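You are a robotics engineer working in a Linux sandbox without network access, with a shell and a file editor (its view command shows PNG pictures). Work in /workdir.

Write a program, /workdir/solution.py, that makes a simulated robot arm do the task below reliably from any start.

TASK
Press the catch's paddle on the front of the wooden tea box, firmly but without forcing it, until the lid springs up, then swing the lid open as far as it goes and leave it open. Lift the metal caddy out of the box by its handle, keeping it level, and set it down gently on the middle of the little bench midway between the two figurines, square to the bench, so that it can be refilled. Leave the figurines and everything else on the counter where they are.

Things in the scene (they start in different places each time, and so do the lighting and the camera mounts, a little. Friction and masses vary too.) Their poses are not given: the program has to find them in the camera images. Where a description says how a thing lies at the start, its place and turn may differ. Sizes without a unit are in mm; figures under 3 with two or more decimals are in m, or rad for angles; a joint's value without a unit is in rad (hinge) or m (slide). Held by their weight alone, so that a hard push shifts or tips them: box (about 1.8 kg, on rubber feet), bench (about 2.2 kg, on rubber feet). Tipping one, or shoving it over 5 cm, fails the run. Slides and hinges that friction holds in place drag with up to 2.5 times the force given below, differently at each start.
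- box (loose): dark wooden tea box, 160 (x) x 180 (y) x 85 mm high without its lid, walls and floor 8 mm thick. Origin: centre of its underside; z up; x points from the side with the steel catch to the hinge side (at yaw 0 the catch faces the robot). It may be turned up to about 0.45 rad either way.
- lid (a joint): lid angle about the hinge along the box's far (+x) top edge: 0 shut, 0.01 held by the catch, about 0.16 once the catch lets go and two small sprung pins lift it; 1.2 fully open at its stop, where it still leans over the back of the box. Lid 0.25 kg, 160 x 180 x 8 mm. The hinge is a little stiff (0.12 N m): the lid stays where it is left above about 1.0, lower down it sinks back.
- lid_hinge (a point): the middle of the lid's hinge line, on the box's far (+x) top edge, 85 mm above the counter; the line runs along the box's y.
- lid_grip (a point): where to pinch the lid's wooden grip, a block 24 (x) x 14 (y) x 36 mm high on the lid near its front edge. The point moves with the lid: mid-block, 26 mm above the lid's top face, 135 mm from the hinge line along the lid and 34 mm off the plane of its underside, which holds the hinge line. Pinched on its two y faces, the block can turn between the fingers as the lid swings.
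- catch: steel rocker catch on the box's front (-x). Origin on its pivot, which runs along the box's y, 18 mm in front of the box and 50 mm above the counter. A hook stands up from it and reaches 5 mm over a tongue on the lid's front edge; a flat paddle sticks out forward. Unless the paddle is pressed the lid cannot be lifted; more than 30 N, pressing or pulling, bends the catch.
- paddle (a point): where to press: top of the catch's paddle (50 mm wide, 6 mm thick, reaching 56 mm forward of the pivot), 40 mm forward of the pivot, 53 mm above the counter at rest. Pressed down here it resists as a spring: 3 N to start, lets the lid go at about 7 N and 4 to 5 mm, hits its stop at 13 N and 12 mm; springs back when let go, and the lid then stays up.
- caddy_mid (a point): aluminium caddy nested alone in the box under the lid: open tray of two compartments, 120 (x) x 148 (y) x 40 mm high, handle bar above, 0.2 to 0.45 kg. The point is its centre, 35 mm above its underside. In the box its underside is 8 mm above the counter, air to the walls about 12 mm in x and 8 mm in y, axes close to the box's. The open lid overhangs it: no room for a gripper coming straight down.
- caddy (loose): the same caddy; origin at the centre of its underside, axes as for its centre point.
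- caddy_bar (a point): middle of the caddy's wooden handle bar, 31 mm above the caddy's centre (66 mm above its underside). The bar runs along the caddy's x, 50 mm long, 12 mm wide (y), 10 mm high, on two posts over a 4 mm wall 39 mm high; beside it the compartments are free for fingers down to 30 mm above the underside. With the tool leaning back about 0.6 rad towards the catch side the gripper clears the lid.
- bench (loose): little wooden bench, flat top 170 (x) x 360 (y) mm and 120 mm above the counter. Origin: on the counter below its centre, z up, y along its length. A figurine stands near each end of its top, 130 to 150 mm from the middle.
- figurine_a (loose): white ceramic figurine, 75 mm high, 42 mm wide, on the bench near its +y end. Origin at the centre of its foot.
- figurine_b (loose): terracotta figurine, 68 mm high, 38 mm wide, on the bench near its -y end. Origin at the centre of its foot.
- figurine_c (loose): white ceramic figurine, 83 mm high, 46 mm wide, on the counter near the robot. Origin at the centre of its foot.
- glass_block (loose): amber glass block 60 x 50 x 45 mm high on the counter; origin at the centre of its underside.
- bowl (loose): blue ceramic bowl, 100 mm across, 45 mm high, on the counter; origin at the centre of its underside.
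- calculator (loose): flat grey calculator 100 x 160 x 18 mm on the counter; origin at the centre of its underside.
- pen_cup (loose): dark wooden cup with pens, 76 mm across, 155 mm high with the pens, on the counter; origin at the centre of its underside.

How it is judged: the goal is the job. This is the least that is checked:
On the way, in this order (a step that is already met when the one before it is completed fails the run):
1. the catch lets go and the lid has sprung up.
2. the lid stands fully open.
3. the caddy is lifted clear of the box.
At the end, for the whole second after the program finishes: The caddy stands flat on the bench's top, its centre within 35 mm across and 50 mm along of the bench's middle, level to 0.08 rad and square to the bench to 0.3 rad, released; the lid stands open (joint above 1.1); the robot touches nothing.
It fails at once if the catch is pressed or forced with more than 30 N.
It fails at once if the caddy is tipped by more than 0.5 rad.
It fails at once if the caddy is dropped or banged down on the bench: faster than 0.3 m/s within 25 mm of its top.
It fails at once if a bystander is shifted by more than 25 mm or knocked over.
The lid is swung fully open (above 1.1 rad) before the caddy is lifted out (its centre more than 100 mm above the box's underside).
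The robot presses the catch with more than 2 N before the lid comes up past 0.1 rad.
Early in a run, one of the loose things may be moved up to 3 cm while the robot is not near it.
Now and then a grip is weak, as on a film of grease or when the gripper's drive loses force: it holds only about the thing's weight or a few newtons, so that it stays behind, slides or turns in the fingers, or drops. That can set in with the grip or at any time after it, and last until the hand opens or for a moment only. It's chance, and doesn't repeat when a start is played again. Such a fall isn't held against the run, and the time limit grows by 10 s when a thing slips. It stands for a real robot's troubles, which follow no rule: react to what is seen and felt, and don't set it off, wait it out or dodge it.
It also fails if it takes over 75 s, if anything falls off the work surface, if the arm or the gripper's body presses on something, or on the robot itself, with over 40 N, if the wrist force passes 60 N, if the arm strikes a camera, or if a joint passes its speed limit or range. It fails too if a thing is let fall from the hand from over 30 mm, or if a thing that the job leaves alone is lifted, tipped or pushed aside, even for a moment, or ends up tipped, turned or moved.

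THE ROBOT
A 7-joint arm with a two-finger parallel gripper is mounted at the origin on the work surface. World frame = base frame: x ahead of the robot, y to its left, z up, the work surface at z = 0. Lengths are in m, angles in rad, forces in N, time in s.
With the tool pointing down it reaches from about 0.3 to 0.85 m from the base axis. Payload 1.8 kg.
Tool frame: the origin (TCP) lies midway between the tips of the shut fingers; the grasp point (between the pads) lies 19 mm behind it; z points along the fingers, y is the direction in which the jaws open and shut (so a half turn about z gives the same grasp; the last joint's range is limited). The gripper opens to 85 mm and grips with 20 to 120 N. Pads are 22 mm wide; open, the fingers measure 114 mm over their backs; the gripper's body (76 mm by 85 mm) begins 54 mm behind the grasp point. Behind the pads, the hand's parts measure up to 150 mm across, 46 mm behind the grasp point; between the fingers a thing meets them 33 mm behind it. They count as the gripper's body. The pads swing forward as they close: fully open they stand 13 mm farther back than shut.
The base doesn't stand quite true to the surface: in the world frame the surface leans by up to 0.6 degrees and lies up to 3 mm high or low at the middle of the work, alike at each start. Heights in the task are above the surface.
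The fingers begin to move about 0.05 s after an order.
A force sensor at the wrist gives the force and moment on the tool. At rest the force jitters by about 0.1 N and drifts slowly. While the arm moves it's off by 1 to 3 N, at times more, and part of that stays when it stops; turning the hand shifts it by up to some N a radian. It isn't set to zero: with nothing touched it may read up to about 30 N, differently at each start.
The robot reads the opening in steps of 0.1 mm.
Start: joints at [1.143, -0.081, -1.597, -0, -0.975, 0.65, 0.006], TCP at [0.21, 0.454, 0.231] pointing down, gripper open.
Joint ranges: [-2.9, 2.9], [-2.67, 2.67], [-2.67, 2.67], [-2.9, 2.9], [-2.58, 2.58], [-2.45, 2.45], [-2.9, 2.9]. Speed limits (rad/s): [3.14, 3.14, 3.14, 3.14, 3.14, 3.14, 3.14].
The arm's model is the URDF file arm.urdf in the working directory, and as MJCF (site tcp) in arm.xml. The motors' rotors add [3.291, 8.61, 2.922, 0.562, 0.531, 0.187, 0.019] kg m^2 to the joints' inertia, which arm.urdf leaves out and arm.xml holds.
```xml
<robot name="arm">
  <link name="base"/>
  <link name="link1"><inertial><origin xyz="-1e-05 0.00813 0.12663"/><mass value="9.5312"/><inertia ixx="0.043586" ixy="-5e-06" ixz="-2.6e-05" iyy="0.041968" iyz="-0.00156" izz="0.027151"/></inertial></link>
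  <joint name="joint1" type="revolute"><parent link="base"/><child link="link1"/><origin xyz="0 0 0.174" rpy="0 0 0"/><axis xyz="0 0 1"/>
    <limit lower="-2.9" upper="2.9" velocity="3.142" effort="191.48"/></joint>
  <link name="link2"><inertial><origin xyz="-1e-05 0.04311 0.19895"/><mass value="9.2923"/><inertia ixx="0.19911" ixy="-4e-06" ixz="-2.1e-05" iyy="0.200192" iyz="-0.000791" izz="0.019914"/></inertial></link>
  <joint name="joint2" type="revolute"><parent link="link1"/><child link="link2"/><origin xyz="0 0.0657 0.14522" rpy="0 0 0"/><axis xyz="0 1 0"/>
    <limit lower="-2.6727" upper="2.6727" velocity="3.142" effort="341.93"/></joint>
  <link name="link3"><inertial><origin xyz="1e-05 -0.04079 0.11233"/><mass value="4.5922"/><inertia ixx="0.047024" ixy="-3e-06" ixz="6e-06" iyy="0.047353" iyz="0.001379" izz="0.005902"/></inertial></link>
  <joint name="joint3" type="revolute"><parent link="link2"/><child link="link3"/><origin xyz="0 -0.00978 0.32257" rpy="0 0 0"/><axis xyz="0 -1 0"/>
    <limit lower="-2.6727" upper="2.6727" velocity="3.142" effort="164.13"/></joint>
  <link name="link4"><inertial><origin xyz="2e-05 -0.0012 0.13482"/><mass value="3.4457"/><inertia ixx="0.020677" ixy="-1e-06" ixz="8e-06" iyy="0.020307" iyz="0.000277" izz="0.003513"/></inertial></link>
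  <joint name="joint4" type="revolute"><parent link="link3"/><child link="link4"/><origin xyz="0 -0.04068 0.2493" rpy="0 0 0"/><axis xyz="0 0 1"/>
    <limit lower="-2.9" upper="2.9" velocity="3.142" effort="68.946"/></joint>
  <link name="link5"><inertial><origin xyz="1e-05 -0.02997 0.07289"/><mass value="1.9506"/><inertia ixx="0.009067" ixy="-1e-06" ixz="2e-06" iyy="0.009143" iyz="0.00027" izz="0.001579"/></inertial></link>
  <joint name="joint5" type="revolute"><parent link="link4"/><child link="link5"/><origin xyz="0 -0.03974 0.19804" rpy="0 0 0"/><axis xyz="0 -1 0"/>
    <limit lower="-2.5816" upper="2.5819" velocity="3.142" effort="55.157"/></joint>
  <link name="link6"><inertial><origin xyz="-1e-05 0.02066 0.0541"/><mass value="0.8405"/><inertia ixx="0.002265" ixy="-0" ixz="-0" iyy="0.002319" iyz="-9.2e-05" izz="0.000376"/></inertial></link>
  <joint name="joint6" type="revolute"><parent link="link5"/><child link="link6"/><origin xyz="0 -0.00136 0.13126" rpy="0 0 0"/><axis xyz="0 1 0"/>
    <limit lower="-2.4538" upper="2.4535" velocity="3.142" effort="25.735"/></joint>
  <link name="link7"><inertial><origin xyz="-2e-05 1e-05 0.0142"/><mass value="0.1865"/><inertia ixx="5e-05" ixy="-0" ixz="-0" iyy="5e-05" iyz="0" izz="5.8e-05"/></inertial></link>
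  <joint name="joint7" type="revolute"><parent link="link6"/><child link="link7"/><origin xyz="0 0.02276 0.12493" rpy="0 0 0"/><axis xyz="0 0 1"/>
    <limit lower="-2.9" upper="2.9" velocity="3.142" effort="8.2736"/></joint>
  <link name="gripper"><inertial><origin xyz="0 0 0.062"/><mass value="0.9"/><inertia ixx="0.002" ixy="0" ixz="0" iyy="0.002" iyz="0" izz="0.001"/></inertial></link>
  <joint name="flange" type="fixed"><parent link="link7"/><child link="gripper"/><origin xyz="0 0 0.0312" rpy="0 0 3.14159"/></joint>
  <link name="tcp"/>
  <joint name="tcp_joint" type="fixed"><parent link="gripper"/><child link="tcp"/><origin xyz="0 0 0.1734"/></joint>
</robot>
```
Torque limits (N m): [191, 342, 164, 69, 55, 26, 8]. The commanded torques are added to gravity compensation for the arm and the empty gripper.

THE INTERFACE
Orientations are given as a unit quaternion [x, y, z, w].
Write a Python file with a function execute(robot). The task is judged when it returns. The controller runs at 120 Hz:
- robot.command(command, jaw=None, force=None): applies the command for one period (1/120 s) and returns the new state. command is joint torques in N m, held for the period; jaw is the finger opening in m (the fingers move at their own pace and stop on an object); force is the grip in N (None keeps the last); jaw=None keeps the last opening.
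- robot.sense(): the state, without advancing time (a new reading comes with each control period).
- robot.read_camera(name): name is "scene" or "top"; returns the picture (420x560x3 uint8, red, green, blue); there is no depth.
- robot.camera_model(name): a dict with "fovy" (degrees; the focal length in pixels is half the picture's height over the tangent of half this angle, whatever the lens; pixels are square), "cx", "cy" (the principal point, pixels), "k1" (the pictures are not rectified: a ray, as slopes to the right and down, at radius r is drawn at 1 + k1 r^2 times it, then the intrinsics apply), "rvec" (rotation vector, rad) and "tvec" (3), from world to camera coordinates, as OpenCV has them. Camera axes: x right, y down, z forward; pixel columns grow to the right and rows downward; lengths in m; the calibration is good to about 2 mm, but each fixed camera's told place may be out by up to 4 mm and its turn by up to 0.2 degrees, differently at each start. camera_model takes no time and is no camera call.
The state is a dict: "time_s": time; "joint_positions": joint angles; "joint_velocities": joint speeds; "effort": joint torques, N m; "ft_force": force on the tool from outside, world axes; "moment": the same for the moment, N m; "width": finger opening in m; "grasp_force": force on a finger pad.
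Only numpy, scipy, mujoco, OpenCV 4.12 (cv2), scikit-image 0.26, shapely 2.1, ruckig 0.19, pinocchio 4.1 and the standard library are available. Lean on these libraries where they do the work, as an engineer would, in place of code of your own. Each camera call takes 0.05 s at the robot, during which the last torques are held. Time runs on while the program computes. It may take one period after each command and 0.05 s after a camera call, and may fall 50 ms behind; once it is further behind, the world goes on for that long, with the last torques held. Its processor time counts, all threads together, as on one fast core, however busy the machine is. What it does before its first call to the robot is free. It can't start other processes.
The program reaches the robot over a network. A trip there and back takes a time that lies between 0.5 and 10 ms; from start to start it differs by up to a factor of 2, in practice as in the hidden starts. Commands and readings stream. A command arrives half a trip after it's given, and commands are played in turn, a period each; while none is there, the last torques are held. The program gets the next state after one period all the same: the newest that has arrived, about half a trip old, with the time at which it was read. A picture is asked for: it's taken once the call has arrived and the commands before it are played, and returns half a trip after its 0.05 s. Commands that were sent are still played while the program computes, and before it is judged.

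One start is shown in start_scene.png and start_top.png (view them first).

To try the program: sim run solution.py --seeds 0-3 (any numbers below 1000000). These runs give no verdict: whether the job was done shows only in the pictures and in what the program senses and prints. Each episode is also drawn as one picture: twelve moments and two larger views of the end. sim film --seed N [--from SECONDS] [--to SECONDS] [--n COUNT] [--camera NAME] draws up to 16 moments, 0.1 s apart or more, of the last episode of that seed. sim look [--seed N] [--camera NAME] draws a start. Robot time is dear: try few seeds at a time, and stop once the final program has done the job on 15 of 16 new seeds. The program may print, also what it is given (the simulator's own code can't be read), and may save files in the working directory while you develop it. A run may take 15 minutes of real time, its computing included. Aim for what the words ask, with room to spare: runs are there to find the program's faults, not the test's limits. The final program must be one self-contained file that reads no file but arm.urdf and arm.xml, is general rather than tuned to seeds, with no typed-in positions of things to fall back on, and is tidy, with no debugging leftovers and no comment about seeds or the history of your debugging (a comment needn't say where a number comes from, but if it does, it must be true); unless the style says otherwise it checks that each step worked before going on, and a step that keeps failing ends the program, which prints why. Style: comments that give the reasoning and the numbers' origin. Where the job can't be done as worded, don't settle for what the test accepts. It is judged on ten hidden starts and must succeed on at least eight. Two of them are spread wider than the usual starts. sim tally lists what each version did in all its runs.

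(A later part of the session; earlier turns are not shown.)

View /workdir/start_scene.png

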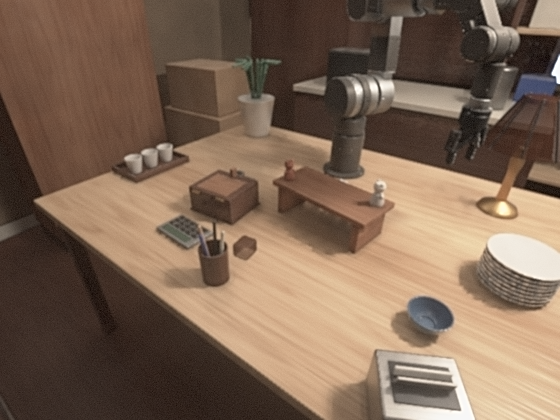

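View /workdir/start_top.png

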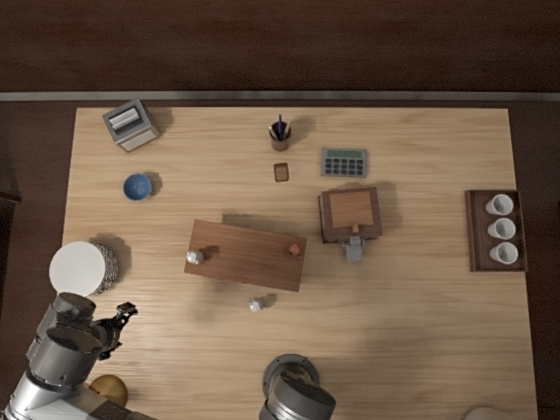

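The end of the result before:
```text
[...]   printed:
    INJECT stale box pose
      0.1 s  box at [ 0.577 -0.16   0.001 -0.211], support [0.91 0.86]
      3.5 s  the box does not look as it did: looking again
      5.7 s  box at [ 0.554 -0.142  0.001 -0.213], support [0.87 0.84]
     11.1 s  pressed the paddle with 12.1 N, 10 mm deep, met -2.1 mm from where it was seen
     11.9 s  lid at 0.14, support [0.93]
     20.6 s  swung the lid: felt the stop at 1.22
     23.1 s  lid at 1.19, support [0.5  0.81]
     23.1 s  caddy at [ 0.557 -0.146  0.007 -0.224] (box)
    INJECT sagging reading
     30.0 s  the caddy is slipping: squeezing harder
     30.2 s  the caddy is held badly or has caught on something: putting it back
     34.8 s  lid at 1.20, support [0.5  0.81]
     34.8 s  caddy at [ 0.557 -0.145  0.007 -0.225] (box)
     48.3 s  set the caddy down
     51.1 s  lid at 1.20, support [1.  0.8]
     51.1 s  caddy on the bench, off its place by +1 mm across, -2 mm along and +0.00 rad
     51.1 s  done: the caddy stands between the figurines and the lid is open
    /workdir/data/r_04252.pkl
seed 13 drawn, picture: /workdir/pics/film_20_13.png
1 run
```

```bash
cd /workdir; sed -n '/^# The things/,$p' solution.py | head -330; awk 'length>100' solution.py; wc -l solution.py
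```

```bash
cd /workdir; sed -n '/^# The job/,$p' solution.py
```

```text
# The things (sizes from the task, unless said otherwise)
# ----------------------------------------------------------------------------
HINGE = np.array([0.080, 0, 0.085])
PADDLE = np.array([-0.138, 0, 0.053])
LID_GRIP = np.array([-0.135, 0, 0.034])  # from the hinge, in the lid's axes
LID_SHUT, LID_OPEN = 0.01, 1.2
GRIP_WIDTH = 0.014
BOX_FLOOR = 0.008
BAR_HEIGHT, BAR_WIDTH = 0.066, 0.012
BENCH_TOP = 0.120

# The lid has a light inlay in a dark frame: 110 x 130 mm, 13 mm from the hinge
# edge, as measured in the top camera's pictures.
INLAY = rectangle((-0.123, -0.013), (-0.065, 0.065), 0.009, BRIGHT, True)
LID = join(INLAY, rectangle((-0.16, 0), (-0.09, 0.09), 0.008, BRIGHT, False, silhouette=True))
# The top camera sees a raised lid nearly edge on, but its steel tongue stands out as
# a grey bar (size as it appears in the pictures). That tells the angle best, so its
# few points count five times; `face` keeps them from the scene camera, behind the lid.
TONGUE = join(*(edge((-0.168, -0.017, z), (-0.168, 0.017, z), rise, RED, face=-X - 0.5 * Z)
                for z, rise in ((0.0095, Z), (-0.003, -Z))))
RAISED_LID = join(LID, *5 * [TONGUE])
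PADDLE_EDGES = join(edge((-0.154, -0.025, 0.053), (-0.154, 0.025, 0.053), -X, RED),
                    *(edge((-0.154, s * 0.025, 0.053), (-0.1, s * 0.025, 0.053), s * Y, RED)
                      for s in (-1, 1)))
BENCH = rectangle((-0.085, 0.085), (-0.18, 0.18), BENCH_TOP, HUE, True)
# The caddy's grey rim and middle wall, and in each compartment two white sachets
# among brown ones (measured in the pictures: 19 mm wide, at x = +-22, 26 mm up).
CADDY = join(
    rectangle((-0.06, 0.06), (-0.074, 0.074), 0.04, RED, False),
    *(edge((x + s * 0.0095, y * 0.012, 0.026), (x + s * 0.0095, y * 0.064, 0.026), s * X, RED)
      for x in (-0.022, 0.022) for s in (-1, 1) for y in (-1, 1)),
    *(edge((x * 0.028, s * 0.004, 0.039), (x * 0.06, s * 0.004, 0.039), s * Y, RED)
      for x in (-1, 1) for s in (-1, 1)))

# Least support of a fit that is believed. In the pictures the shut lid and the caddy
# have 0.7 or more; the bench and the raised lid, whose edges are fainter, 0.5 or more.
SEEN, FAINTLY_SEEN = 0.5, 0.3


def on_lid(box, angle, local):
    return to_world(box, HINGE + rot_y(angle) @ local)


def lid_at(params, outline=LID):
    """params: the box's place and the lid's angle."""
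    return turned(outline, rot_z(params[3]) @ rot_y(params[4]), to_world(params, HINGE))


def fit_upright(top, outline, guess):
    """Refine the place of a thing that stands on a surface of known height."""
    return fit([top], lambda place: placed(outline, place), guess, [0.02, 0.02, 0.001, 0.1])


def find_shut_box(top, scene):
    # The paddle counts twice: it is small, but it tells the box from the tea tray.
    marks = join(lid_at(np.zeros(5), INLAY), PADDLE_EDGES, PADDLE_EDGES)
    guess = top.search(marks, np.arange(-0.8, 0.81, 0.05))
    # The counter is within about 3 mm of z = 0. The cameras' errors (up to 4 mm and
    # 0.2 degrees) act like shifts of about 3 mm, which partly average out.
    return fit([top, scene], lid_at, np.r_[guess, LID_SHUT], [0.02, 0.02, 0.003, 0.1, 0.002],
               slack=0.003)


def find_lid(views, box, free=False):
    """The lid's angle on a box whose place is known, or if `free` roughly known."""
    def outline(angle):
        return RAISED_LID if angle > 0.6 else LID

    angle = max(np.arange(0, LID_OPEN + 0.03, 0.025), key=lambda a: sum(
        view.support(lid_at(np.r_[box, a], outline(a))) for view in views))
    spread = [0.01, 0.01, 0.001, 0.1, 0.1] if free else [0.001, 0.001, 0.001, 0.005, 0.1]
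    return fit(views, lambda params: lid_at(params, outline(angle)), np.r_[box, angle], spread,
               reaches=(6, 4, 2.5, 2) if free else (2.5, 2))


def find_paddle(top, box):
    """The box's place as told by its paddle alone, which shows with the lid at any angle."""
    guess = top.search(PADDLE_EDGES, [box[3]], box, (0.05, 0.05))
    return fit([top], lambda place: placed(PADDLE_EDGES, place), guess, [0.01, 0.01, 0.001, 0.002])


def find_bench(top):
    found = fit_upright(top, BENCH, top.search(BENCH, np.arange(-0.8, 0.81, 0.04)))
    if found.support[0] < FAINTLY_SEEN:
        raise Failure("the bench is not found in the top picture")
    return found.params


def find_figurines(top, bench):
    """Their (x, y) in the bench's axes: the greyest spot near its +y end and the
    reddest near its -y end, taken a little above half their height."""
    cell = 0.002
    xs, ys = np.arange(-0.09, 0.091, cell), np.arange(0.07, 0.191, cell)
    on_top = (np.abs(xs)[:, None] < 0.068) & (ys > 0.09) & (ys < 0.168)
    spots = []
    for end in (1, -1):
        local = np.stack(np.broadcast_arrays(xs[:, None], end * ys, BENCH_TOP + 0.045), axis=-1)
        grid = to_world(bench, local)
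        likeness = (-np.minimum(np.abs(top.sample(RED, grid) - 0.05), 0.15) if end > 0
                    else top.sample(HUE, grid))
        blob = cv2.GaussianBlur(likeness, (0, 0), 0.009 / cell)  # half a figurine's radius
        spots.append(local[on_top][blob[on_top].argmax(), :2])
    return np.array(spots)


def find_caddy_in_box(top, box):
    """Uses only those of its edges that the walls and the open lid leave in sight."""
    point = CADDY.point + BOX_FLOOR * Z
    sight = to_local(box, top.eye) - point
    at_rim = point + sight * (HINGE[2] - point[:, 2:]) / sight[:, 2:]
    lid_front = HINGE - 0.16 * rot_y(LID_OPEN) @ X
    at_lid = point + sight * (lid_front[2] - point[:, 2:]) / sight[:, 2:]
    outline = select(CADDY, (np.abs(at_rim[:, :2]) < [0.069, 0.079]).all(axis=1)
                     & (at_lid[:, 0] < lid_front[0] - 0.008))
    guess = top.search(outline, box[3] + np.arange(-0.12, 0.121, 0.03),
                       box[:3] + BOX_FLOOR * Z, (0.018, 0.018))
    return fit_upright(top, outline, guess)


def find_caddy(top, box, bench):
    """Returns what the caddy stands on, and its place."""
    any_yaw = np.arange(-np.pi / 2, np.pi / 2, 0.06)
    finders = {
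        "bench": lambda: fit_upright(top, CADDY, top.search(
            CADDY, any_yaw, bench[:3] + BENCH_TOP * Z, (0.12, 0.18))),
        "box": lambda: find_caddy_in_box(top, box),
        "counter": lambda: fit_upright(top, CADDY, top.search(CADDY, any_yaw))}
    best, best_support = None, SEEN
    for where, finder in finders.items():
        found = finder()
        # Seen from above, a caddy fits roughly at a wrong height too; but it cannot
        # stand on the counter where the box or the bench is, nor beside the bench's top.
        over_bench = (np.abs(to_local(bench, found.params[:3])[:2]) < [0.085, 0.18]).all()
        over_box = (np.abs(to_local(box, found.params[:3])[:2]) < [0.08, 0.09]).all()
        if (over_bench, over_box) == (where == "bench", where == "box") \
                and found.support[0] > best_support:
            best, best_support = (where, found.params), found.support[0]
        if best_support > 0.7:
            break
    if best is None:
        raise Failure("the caddy is not seen standing upright in the box, on the bench "
                      "or on the counter")
    return best

# ----------------------------------------------------------------------------
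# The arm
# ----------------------------------------------------------------------------
# A hand pose is (x, y, z, yaw, lean): the grasp point, the heading of the plane
# between the jaws, and how far the tool leans back from pointing straight down.

GRASP_BEHIND_TCP = 0.019
PAD_WIDTH = 0.022
# 10 mm to spare each side of the grip and the bar, yet narrow enough for the box.
JAW_OPEN = 0.034
# Coulomb and viscous friction of the joints, fitted to free movements of this arm.
COULOMB = np.array([7.9, 15.7, 9.8, 2.7, 2.5, 0.95, 0.36])
VISCOUS = np.array([5.6, 6.0, 4.4, 1.3, 1.2, 0.41, 0.22])
# The joints are elastic: speeds are read at the motor, angles at the link. So the
# speed loop is scaled to the rotors' inertia, and the position loop sees the link
# angle only well below the links' resonance (about 40 rad/s); above that it sees
# the integrated motor speed, which cannot set the links ringing.
SPEED_LOOP, POSITION_LOOP, INTEGRAL_LOOP, LINK_BLEND = 65.0, 22.0, 4.0, 4.0  # 1/s
# Elbow up, forearm unrolled, the bend shared by the two wrist pitch joints.
POSTURE = np.array([0.0, 0.0, -1.6, 0.0, -0.9, 0.6, 0.0])
POSTURE_WEIGHT = np.array([0.05, 0.5, 1.0, 0.3, 1.0, 1.0, 0.05])


def ease(u):
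    """Minimum-jerk progress; its peak speed is 1.875 times the mean."""
    u = np.clip(u, 0, 1)
    return u ** 3 * (10 - 15 * u + 6 * u * u)


def tool_axis(pose):
    return rot_z(pose[3]) @ rot_y(-pose[4]) @ -Z


def shifted(pose, offset):
    return np.r_[pose[:3] + offset, pose[3:]]


def hand(point, yaw, lean):
    return np.r_[point, yaw, lean]


def backed_off(pose, distance):
    return shifted(pose, -distance * tool_axis(pose))


def at_height(pose, height):
    return np.r_[pose[:2], height, pose[3:]]


def to_polar(pose):
    return np.r_[np.hypot(pose[0], pose[1]), np.arctan2(pose[1], pose[0]), pose[2:]]


def from_polar(polar):
    return np.r_[polar[0] * np.cos(polar[1]), polar[0] * np.sin(polar[1]), polar[2:]]


class Arm:
    """Position servo on the torque interface, with force-guided moves."""

    def __init__(self, robot):
        self.model = mujoco.MjModel.from_xml_path("arm.xml")
        self.model.opt.gravity[:] = 0  # the robot compensates gravity itself
        self.data = mujoco.MjData(self.model)
        self.damping = SPEED_LOOP * self.model.dof_armature
        self.robot = robot
        self.state = robot.sense()
        self.q = np.array(self.state["joint_positions"])
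        self.dq, self.ddq, self.integral = np.zeros((3, 7))
        point, frame, _ = self.kinematics(self.q)
        self.pose = np.r_[point, np.arctan2(frame[0, 1], -frame[1, 1]), 0.0]
        self.pose[4] = np.arcsin(frame[:, 2] @ rot_z(self.pose[3]) @ X)
        self.angles = self.q.copy()
        self.jaw, self.grip = self.state["width"], 20.0
        self.smooth_force = np.array(self.state["ft_force"])
        self.zero_force = self.smooth_force.copy()

    @property
    def force(self):
        """Outside force on the tool since the last tare."""
        return self.smooth_force - self.zero_force

    @property
    def width(self):
        return self.state["width"]

    @property
    def point(self):
        """Measured grasp point."""
        return self.kinematics(self.state["joint_positions"])[0]

    def kinematics(self, q):
        m, d = self.model, self.data
        d.qpos[:] = q
        mujoco.mj_kinematics(m, d)
        mujoco.mj_comPos(m, d)
        frame = d.site_xmat[0].reshape(3, 3).copy()
        point = d.site_xpos[0] - GRASP_BEHIND_TCP * frame[:, 2]
        jac = np.zeros((6, 7))
        mujoco.mj_jac(m, d, jac[:3], jac[3:], point, m.site_bodyid[0])
        return point, frame, jac

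    def solve(self, q, pose, drift):
        """Joint angles for a pose near that of q. The spare degree of freedom
        moves the share `drift` of the way to the preferred posture."""
        goal = rot_z(pose[3]) @ rot_y(-pose[4]) @ np.diag([1.0, -1.0, -1.0])
        q = q.copy()
        for pull in (drift, 0.0):
            point, frame, jac = self.kinematics(q)
            error = np.r_[pose[:3] - point, 0.5 * np.cross(frame.T, goal.T).sum(axis=0)]
            spare = pull * (POSTURE - q)
            weighted = jac.T / POSTURE_WEIGHT[:, None]
            q += spare + weighted @ np.linalg.solve(jac @ weighted + 1e-4 * np.eye(6),
                                                    error - jac @ spare)
        if (np.abs(q) > self.model.jnt_range[:, 1] - 0.03).any():
            raise Failure("a pose is beyond the joints' range")
        return q

    def step(self, pose):
        """Servo towards `pose` for one period."""
        # The posture drifts only while the hand travels, so a still hand is a still arm.
        q = self.solve(self.q, pose, min(0.03, 5 * np.linalg.norm(pose - self.pose)))
        dq = (q - self.q) / DT
        if np.abs(dq).max() > 2.8:
            raise Failure("a move would come too near a joint's speed limit")
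        self.ddq += 0.5 * ((dq - self.dq) / DT - self.ddq)
        error = self.q - self.angles
        self.q, self.dq, self.pose = q, dq, pose

        d = self.data
        d.qpos[:], d.qvel[:], d.qacc[:] = q, dq, self.ddq
        mujoco.mj_inverse(self.model, d)
        wanted = dq + POSITION_LOOP * error
        self.integral += INTEGRAL_LOOP * DT * self.damping * POSITION_LOOP * error
        self.integral = np.clip(self.integral, -1.5 * COULOMB, 1.5 * COULOMB)
        # Cancelling only part of the friction keeps the joints from hunting.
        friction = 0.8 * COULOMB * np.tanh((dq + 4 * error) / 0.004) + VISCOUS * dq
        self.send(d.qfrc_inverse + friction + self.integral
                  + self.damping * (wanted - self.state["joint_velocities"]))

    def send(self, torque):
        before = self.state["joint_velocities"]
        self.state = self.robot.command(torque, jaw=self.jaw, force=self.grip)
        self.angles += DT * 0.5 * (before + self.state["joint_velocities"])
        self.angles += DT * LINK_BLEND * (self.state["joint_positions"] - self.angles)
        self.smooth_force += 0.25 * (self.state["ft_force"] - self.smooth_force)

    def hold(self, seconds):
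        for _ in range(round(seconds / DT)):
            self.step(self.pose)

    def rest(self):
        """Stop driving, so that no torque is held while a picture is taken and
        worked on: the joints' own friction keeps the empty arm in place."""
        self.hold(0.1)
        self.integral[:] = 0
        self.send(np.zeros(7))

    def tare(self):
        """Zero the force once the arm has settled: its offset shifts with every move."""
        self.hold(0.15)
        readings = []
        for _ in range(12):
            self.step(self.pose)
            readings.append(self.state["ft_force"])
        self.zero_force = np.mean(readings, axis=0)

    def follow(self, path, seconds, stop=None, give=None):
        """Follow path(t). Returns True, halted, as soon as stop(t) holds.

        give(t) lists unit directions in which the hand gives way to outside force:
        1.5 mm/s per N beyond 1.2 N, which is about the sensor's error in slow moves.
        """
        offset = np.zeros(3)
        for t in DT * np.arange(1, np.ceil(seconds / DT) + 1):
            for axis in give(t) if give else ():
                push = self.force @ axis
                offset += axis * DT * 0.0015 * (push - np.clip(push, -1.2, 1.2))
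            before = self.pose
            self.step(shifted(path(t), offset))
            if stop and stop(t):
                self.brake(self.pose - before)
                return True
        return False

    def brake(self, stride):
        arm.move(at_height(arm.pose, height), from_polar([0.45, side * 1.05, height, side * 0.7, 0]))
            return (on_lid(box, angle, LID_PINCH) - to_world(box, HINGE)) / np.linalg.norm(LID_PINCH)
        if arm.move(grip_pose(start), speed=0.12, stop=self.bumped) or not arm.pinch(GRIP_WIDTH, 20):
1004 solution.py
```

```text
# The job
# ----------------------------------------------------------------------------
TRIES = 4
# The open lid's tongue, about 250 mm up, is the highest thing on the way. Both
# heights keep the lowest moving point (fingertips, caddy's underside) 30 mm above it.
TRAVEL_HEIGHT = 0.30
CARRY_HEIGHT = 0.28
# Leaning back keeps the gripper's body off the lid: a little at the paddle, and by
# the task's figure at the caddy in the box.
PRESS_LEAN, BOX_LEAN = 0.3, 0.6
# The bar is pinched 4 mm deeper than its middle; the fingers' lowest corners then
# stay 10 mm above what lies in the compartments.
CADDY_PINCH = BAR_HEIGHT - 0.004
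# Holds many times the caddy's weight, and keeps it from swinging in the pads.
CADDY_GRIP = 60.0
# The lid is pinched 5 mm above its grip point, so that the pads' corners (22 mm from
# the grasp point) stay 9 mm off the lid as it turns.
LID_PINCH = LID_GRIP + 0.005 * Z


def way_out(rise):
    """The caddy's x in the box's axes when it has risen from the floor by `rise`.

    Until it has risen 102 mm it must stay behind the two pins on the front wall (110 mm
    high in the pictures), x > -13 mm. By then the lid, which leans over by 0.39 mm per
    mm, demands x < -5 mm. So it goes up at -7 mm and bends away through that gap, a bit
    more steeply than the lid, until it is in front of the tongue.
    """
    def ramp(start):
        return 0.006 * np.logaddexp(0, (rise - start) / 0.006)

    return -0.007 - 0.55 * (ramp(0.100) - ramp(0.215))


class Job:
    def __init__(self, robot):
        self.robot, self.arm = robot, Arm(robot)
        self.corrections = {"top": np.zeros(3), "scene": np.zeros(3)}
        self.box = self.top = None
        self.lid = LID_SHUT
        self.weak_for = 0.0

    def say(self, text):
        print(f"{self.arm.state['time_s']:5.1f} s  {text}")

    def bumped(self, _):
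        """A force well beyond the sensor's error in a move, and below any limit."""
        return np.linalg.norm(self.arm.force) > 10

    def empty(self, _):
        """The pads have closed past both the grip's and the bar's width."""
        return self.arm.width < 0.007

    def lost_caddy(self, t):
        """Watch the grip on the caddy. When it starts to slide the pads' force sags,
        to about half in the slips observed; the answer is to squeeze as hard as can be."""
        arm = self.arm
        sagging = arm.state["grasp_force"] < 0.75 * arm.grip
        self.weak_for = self.weak_for + DT if sagging else 0.0
        if sagging and arm.grip == CADDY_GRIP:
            arm.grip = 120.0
            self.say("the caddy is slipping: squeezing harder")
        return self.empty(t)

    # -- looking ---------------------------------------------------------------

    def views(self, *names):
        self.arm.rest()
        return [View(self.robot.camera_model(name),
                     [self.robot.read_camera(name) for _ in range(2)], self.corrections[name])
                for name in names]

    def stand_aside(self):
        """Up, and round the base to the nearer side, out of the top camera's way."""
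        arm = self.arm
        side, height = np.sign(arm.pose[1]), max(arm.pose[2], TRAVEL_HEIGHT)
        arm.move(at_height(arm.pose, height), from_polar([0.45, side * 1.05, height, side * 0.7, 0]))

    def survey(self):
        """Find the shut box, and correct both cameras so that they agree on it."""
        found = find_shut_box(*self.views("top", "scene"))
        if found.support[0] < SEEN:
            raise Failure("the box is not found in the top picture")
        self.box = found.params[:4]
        for name, shift in zip(("top", "scene"), found.shifts):
            self.corrections[name] += shift
        self.say(f"box at {self.box.round(3)}, support {found.support.round(2)}")

    def correct_box(self, offset):
        """Touch has shown the box to be `offset` from where it was seen. The cameras'
        places go along, so that what they show from now on fits the arm."""
        self.box[:3] += offset
        for correction in self.corrections.values():
            correction += offset

    def look(self):
        """Stand aside and see how the box and its lid are now."""
        self.stand_aside()
        views = self.views("top", "scene")
        self.top = views[0]
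        paddle = find_paddle(self.top, self.box)
        if paddle.support[0] > 0.7 and np.linalg.norm((paddle.params - self.box)[:2]) > 0.007:
            self.box = find_lid(views, paddle.params, free=True).params[:4]
            self.say(f"the box has moved to {self.box.round(3)}")
        found = find_lid(views, self.box)
        if found.support.max() < FAINTLY_SEEN:
            raise Failure("the lid is not seen")
        self.lid = found.params[4]
        self.say(f"lid at {self.lid:.2f}, support {found.support.round(2)}")

    # -- the catch -------------------------------------------------------------

    def paddle_pose(self):
        """The hand with the lower corner of its shut fingertips on the paddle's point."""
        corner_to_grasp = rot_y(-PRESS_LEAN) @ [PAD_WIDTH / 2, 0, GRASP_BEHIND_TCP]
        return hand(to_world(self.box, PADDLE + corner_to_grasp), self.box[3], PRESS_LEAN)

    def go_to_paddle(self):
        """Hover over the paddle, higher than the catch's hook. The box may have been
        moved meanwhile; the scene camera, which the arm does not block, tells."""
        arm = self.arm
        arm.jaw = 0.0
        for _ in range(TRIES):
            hover = shifted(self.paddle_pose(), 0.07 * Z)
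            arm.move(at_height(arm.pose, TRAVEL_HEIGHT), at_height(hover, TRAVEL_HEIGHT), hover)
            known = self.box
            found = fit(self.views("scene"), lid_at, np.r_[known, LID_SHUT],
                        [0.01, 0.01, 0.0005, 0.05, 0.002])
            change = found.params[:4] - known
            if found.support[0] > SEEN and np.hypot(*change[:2]) < 0.004 and abs(change[3]) < 0.03:
                return
            self.say("the box does not look as it did: looking again")
            self.stand_aside()
            self.survey()
            if np.hypot(*(self.box - known)[:2]) < 0.002 and abs(self.box[3] - known[3]) < 0.02:
                # It was only hidden or shaded.
                hover = shifted(self.paddle_pose(), 0.07 * Z)
                arm.move(at_height(hover, TRAVEL_HEIGHT), hover)
                return
        raise Failure("the box does not stay in one place")

    def press_catch(self, force):
        arm = self.arm
        self.go_to_paddle()
        hover, touch = arm.pose, self.paddle_pose()
        arm.move(shifted(touch, 0.012 * Z))
        arm.tare()
        free_heights = [arm.point[2]]

        def pressed(_):
            if arm.force[2] < 3:  # the paddle starts to give at 3 N
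                free_heights.append(arm.point[2])
            return arm.force[2] > force

        # 12 mm of air, 12 mm of stroke and 8 mm for the error in height.
        felt = arm.lower(0.032, 0.015, pressed)
        arm.hold(0.25)
        height_error = free_heights[-1] - touch[2]
        self.say(f"pressed the paddle with {arm.force[2]:.1f} N, "
                 f"{1000 * (free_heights[-1] - arm.point[2]):.0f} mm deep, "
                 f"met {1000 * height_error:+.1f} mm from where it was seen")
        if felt and abs(height_error) < 0.008:
            self.correct_box(height_error * Z)
        arm.move(hover)
        arm.jaw = JAW_OPEN
        found = find_lid(self.views("scene"), self.box)
        self.lid = found.params[4]
        self.say(f"lid at {self.lid:.2f}, support {found.support.round(2)}")
        if found.support[0] < SEEN or not 0.08 < self.lid < 0.25:
            self.look()

    # -- the lid ---------------------------------------------------------------

    def swing_lid(self):
        """Pinch the lid's grip, tool upright, and take it round to the stop."""
        arm, box, start = self.arm, self.box, self.lid
        across = rot_z(box[3]) @ Y

        def grip_pose(angle):
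            return hand(on_lid(box, angle, LID_PINCH), box[3], 0.0)

        def outward(angle):
            return (on_lid(box, angle, LID_PINCH) - to_world(box, HINGE)) / np.linalg.norm(LID_PINCH)

        arm.jaw = JAW_OPEN
        above = shifted(grip_pose(start), 0.05 * Z)
        height = max(arm.pose[2], above[2])
        arm.move(at_height(arm.pose, height), at_height(above, height), above)
        arm.tare()
        # The weakest grip will do, and lets the block turn between the pads.
        if arm.move(grip_pose(start), speed=0.12, stop=self.bumped) or not arm.pinch(GRIP_WIDTH, 20):
            self.say("missed the lid's grip")
            arm.release()
            return
        self.correct_box(across * (across @ (arm.pose - grip_pose(start))[:3]))
        sunk = (arm.pose - grip_pose(start))[:3]

        # About 7 N at the grip of the open lid would tip the box (1.8 kg, 80 mm from
        # its edge, pushed 223 mm up). So the last stretch is crept, at 10 mm/s, and a
        # rise of 1.5 N over the running drag is taken as the stop.
        creep, creep_from, furthest = 0.07, 1.10, LID_OPEN + 0.1
        brisk = max(1.0, 2.5 * (creep_from - start))
        drag = []

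        def angle(t):
            return start + creep * t + (creep_from - start - creep * brisk) * ease(t / brisk)

        def ended(t):
            drag.append(-arm.force @ np.cross(across, outward(angle(t))))
            at_stop = t > brisk + 0.2 and drag[-1] > np.mean(drag[-60:-24]) + 1.5
            return at_stop or drag[-1] > 11 or self.empty(t)

        # Giving way along the radius and the hinge makes up for errors in the hinge's place.
        stopped = arm.follow(lambda t: shifted(grip_pose(angle(t)), sunk),
                             brisk + (furthest - creep_from) / creep, ended,
                             lambda t: [across, outward(angle(t))])
        outcome = ("the grip slipped out" if self.empty(0) else
                   "felt the stop" if stopped else "felt no stop")
        self.say(f"swung the lid: {outcome} at {angle(len(drag) * DT):.2f}")
        arm.release()

    def open_lid(self):
        """Whatever is needed to have the lid at its stop, as far as the cameras tell
        (to about 0.03), starting from the angle last seen."""
        for attempt in range(TRIES + 1):
            if self.lid > LID_OPEN - 0.06:
                return
            if attempt == TRIES:
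                raise Failure(f"the lid will not open; it stands at {self.lid:.2f}")
            if self.lid < 0.08:
                # It lets go at about 7 N, stops at 13 N and bends at 30 N.
                self.press_catch(11.5 if attempt == 0 else 15)
            if self.lid >= 0.08:
                self.swing_lid()
                self.look()

    # -- the caddy -------------------------------------------------------------

    def take_caddy(self, caddy, lean):
        """Come in along the tool's axis and pinch the bar; returns whether it is held."""
        arm = self.arm
        bearing = np.arctan2(caddy[1], caddy[0])
        yaw = caddy[3] if lean else bearing + half_turns_off(caddy[3] - bearing)
        grasp = hand(caddy[:3] + CADDY_PINCH * Z, yaw, lean)
        # 130 mm back the whole hand is in front of the open lid.
        clear, near = backed_off(grasp, 0.13), backed_off(grasp, 0.05)
        arm.jaw = JAW_OPEN
        arm.move(at_height(clear, max(clear[2], TRAVEL_HEIGHT)), clear, near)
        arm.tare()
        if arm.move(grasp, speed=0.12, stop=self.bumped):
            return False
        return arm.pinch(BAR_WIDTH, CADDY_GRIP)

    def lift_from_box(self, caddy):
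        """Returns whether the caddy got out. If it catches on the way, it is put back."""
        arm, start = self.arm, self.arm.pose
        x, y, _ = to_local(self.box, caddy[:3])
        axes = rot_z(self.box[3])

        def pose_at(rise):
            # Over the first 40 mm it is brought parallel to the walls, midway in y.
            settled = ease(rise / 0.04)
            offset = axes @ [settled * (way_out(rise) - x), -settled * y, rise]
            return start + np.r_[offset, settled * (self.box[3] - start[3]), 0]

        def in_trouble(t):
            # A grip that stays weak for all the squeezing is not trusted with the carry.
            # Between the walls a fall does no harm; higher up, going on is as safe as back.
            weak = self.weak_for > 0.2 and arm.pose[2] - start[2] < 0.1
            return self.lost_caddy(t) or weak or self.bumped(t)

        total = CARRY_HEIGHT - BOX_FLOOR
        if not arm.follow(lambda t: pose_at(total * ease(t / 2.8)), 2.8, in_trouble,
                          lambda t: [axes @ X, axes @ Y]):
            return True
        if not self.empty(0):
            self.say("the caddy is held badly or has caught on something: putting it back")
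            rise = arm.pose[2] - start[2]
            strayed, seconds = arm.pose - pose_at(rise), 0.8 + 8 * rise

            def back(t):
                left = 1 - ease(t / seconds)
                return pose_at(left * rise) + left * strayed

            arm.follow(back, seconds, lambda t: t > 0.4 and arm.force[2] > 4)
        return False

    def set_down(self, target, lean):
        """Carry the caddy to its place; returns whether it was felt to stand there."""
        arm = self.arm
        goal = hand(target[:3] + CADDY_PINCH * Z, target[3], lean)
        if arm.move(at_height(goal, arm.pose[2]), speed=0.5, stop=self.lost_caddy):
            return False
        # 6.5 N from below is more than its weight, 4.4 N at most: something carries it.
        # It may have slid down the pads by up to 27 mm, so the feeling starts 33 mm up.
        hanging = arm.force[2]
        if arm.move(shifted(goal, 0.033 * Z), speed=0.2,
                    stop=lambda t: self.lost_caddy(t) or arm.force[2] > hanging + 6.5):
            if self.empty(0):
                return False
            arm.move(shifted(arm.pose, 0.02 * Z))
            raise Failure("something is in the caddy's way on the bench")
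        arm.tare()

        def standing(t):
            if arm.force[2] > 2:
                arm.grip = 20.0  # lets it swivel flat if one edge came down first
            return arm.force[2] > 6.5 or self.lost_caddy(t)

        return arm.lower(0.033 + 0.010, 0.025, standing) and not self.empty(0)

    def move_caddy(self, where, caddy, target):
        arm = self.arm
        lean = BOX_LEAN if where == "box" else 0.0
        self.weak_for = 0.0
        if not self.take_caddy(caddy, lean):
            self.say("missed the caddy's bar")
        else:
            if where == "box":
                lifted = self.lift_from_box(caddy)
            else:
                # On the bench it only has to come clear of the top.
                height = arm.pose[2] + 0.04 if where == "bench" else CARRY_HEIGHT + CADDY_PINCH
                lifted = not arm.move(at_height(arm.pose, height), speed=0.25, stop=self.lost_caddy)
            if lifted and self.set_down(target, lean):
                self.say("set the caddy down")
            elif self.empty(0):
                self.say("the caddy slipped out")
            elif lifted:
                self.say("the bench was not felt where it should be")
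        arm.release()
        # Out the way it came in, until the hand is clear of the bar and of the lid.
        distance = np.clip((TRAVEL_HEIGHT - arm.pose[2]) / np.cos(lean), 0.02, 0.13)
        arm.move(backed_off(arm.pose, distance))

    def run(self):
        self.arm.jaw = 0.0
        self.survey()
        self.open_lid()
        # The bench and its figurines are noted this late, after any early move of them.
        figurines = find_figurines(self.top, find_bench(self.top))
        for attempt in range(TRIES + 1):
            bench = find_bench(self.top)
            target = np.r_[to_world(bench, [0, figurines[:, 1].mean(), BENCH_TOP]), bench[3]]
            where, caddy = find_caddy(self.top, self.box, bench)
            x, y, _ = to_local(target, caddy[:3])
            turn = half_turns_off(caddy[3] - target[3])
            if where == "bench":
                self.say(f"caddy on the bench, off its place by {1000 * x:+.0f} mm across, "
                         f"{1000 * y:+.0f} mm along and {turn:+.2f} rad")
            else:
                self.say(f"caddy at {caddy.round(3)} ({where})")
            # Under half of what the task allows, and well above the cameras' error.
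            if where == "bench" and np.hypot(x, y) < 0.015 and abs(turn) < 0.1:
                # Left alone, their spots have wandered by up to 8 mm between pictures.
                if np.abs(find_figurines(self.top, bench) - figurines).max() > 0.014:
                    raise Failure("the caddy is in place, but a figurine seems to have moved")
                self.say("done: the caddy stands between the figurines and the lid is open")
                return
            # Setting it right takes about 13 s of the 75 allowed.
            if attempt == TRIES or (where == "bench" and self.arm.state["time_s"] > 60):
                raise Failure("the caddy could not be set on the middle of the bench")
            self.move_caddy(where, caddy, target)
            self.look()
            self.open_lid()


def execute(robot):
    cv2.setNumThreads(1)  # all threads' time counts against the robot's clock
    job = Job(robot)
    try:
        job.run()
    except Failure as reason:
        job.say(f"stopped: {reason}")
        job.arm.rest()
```

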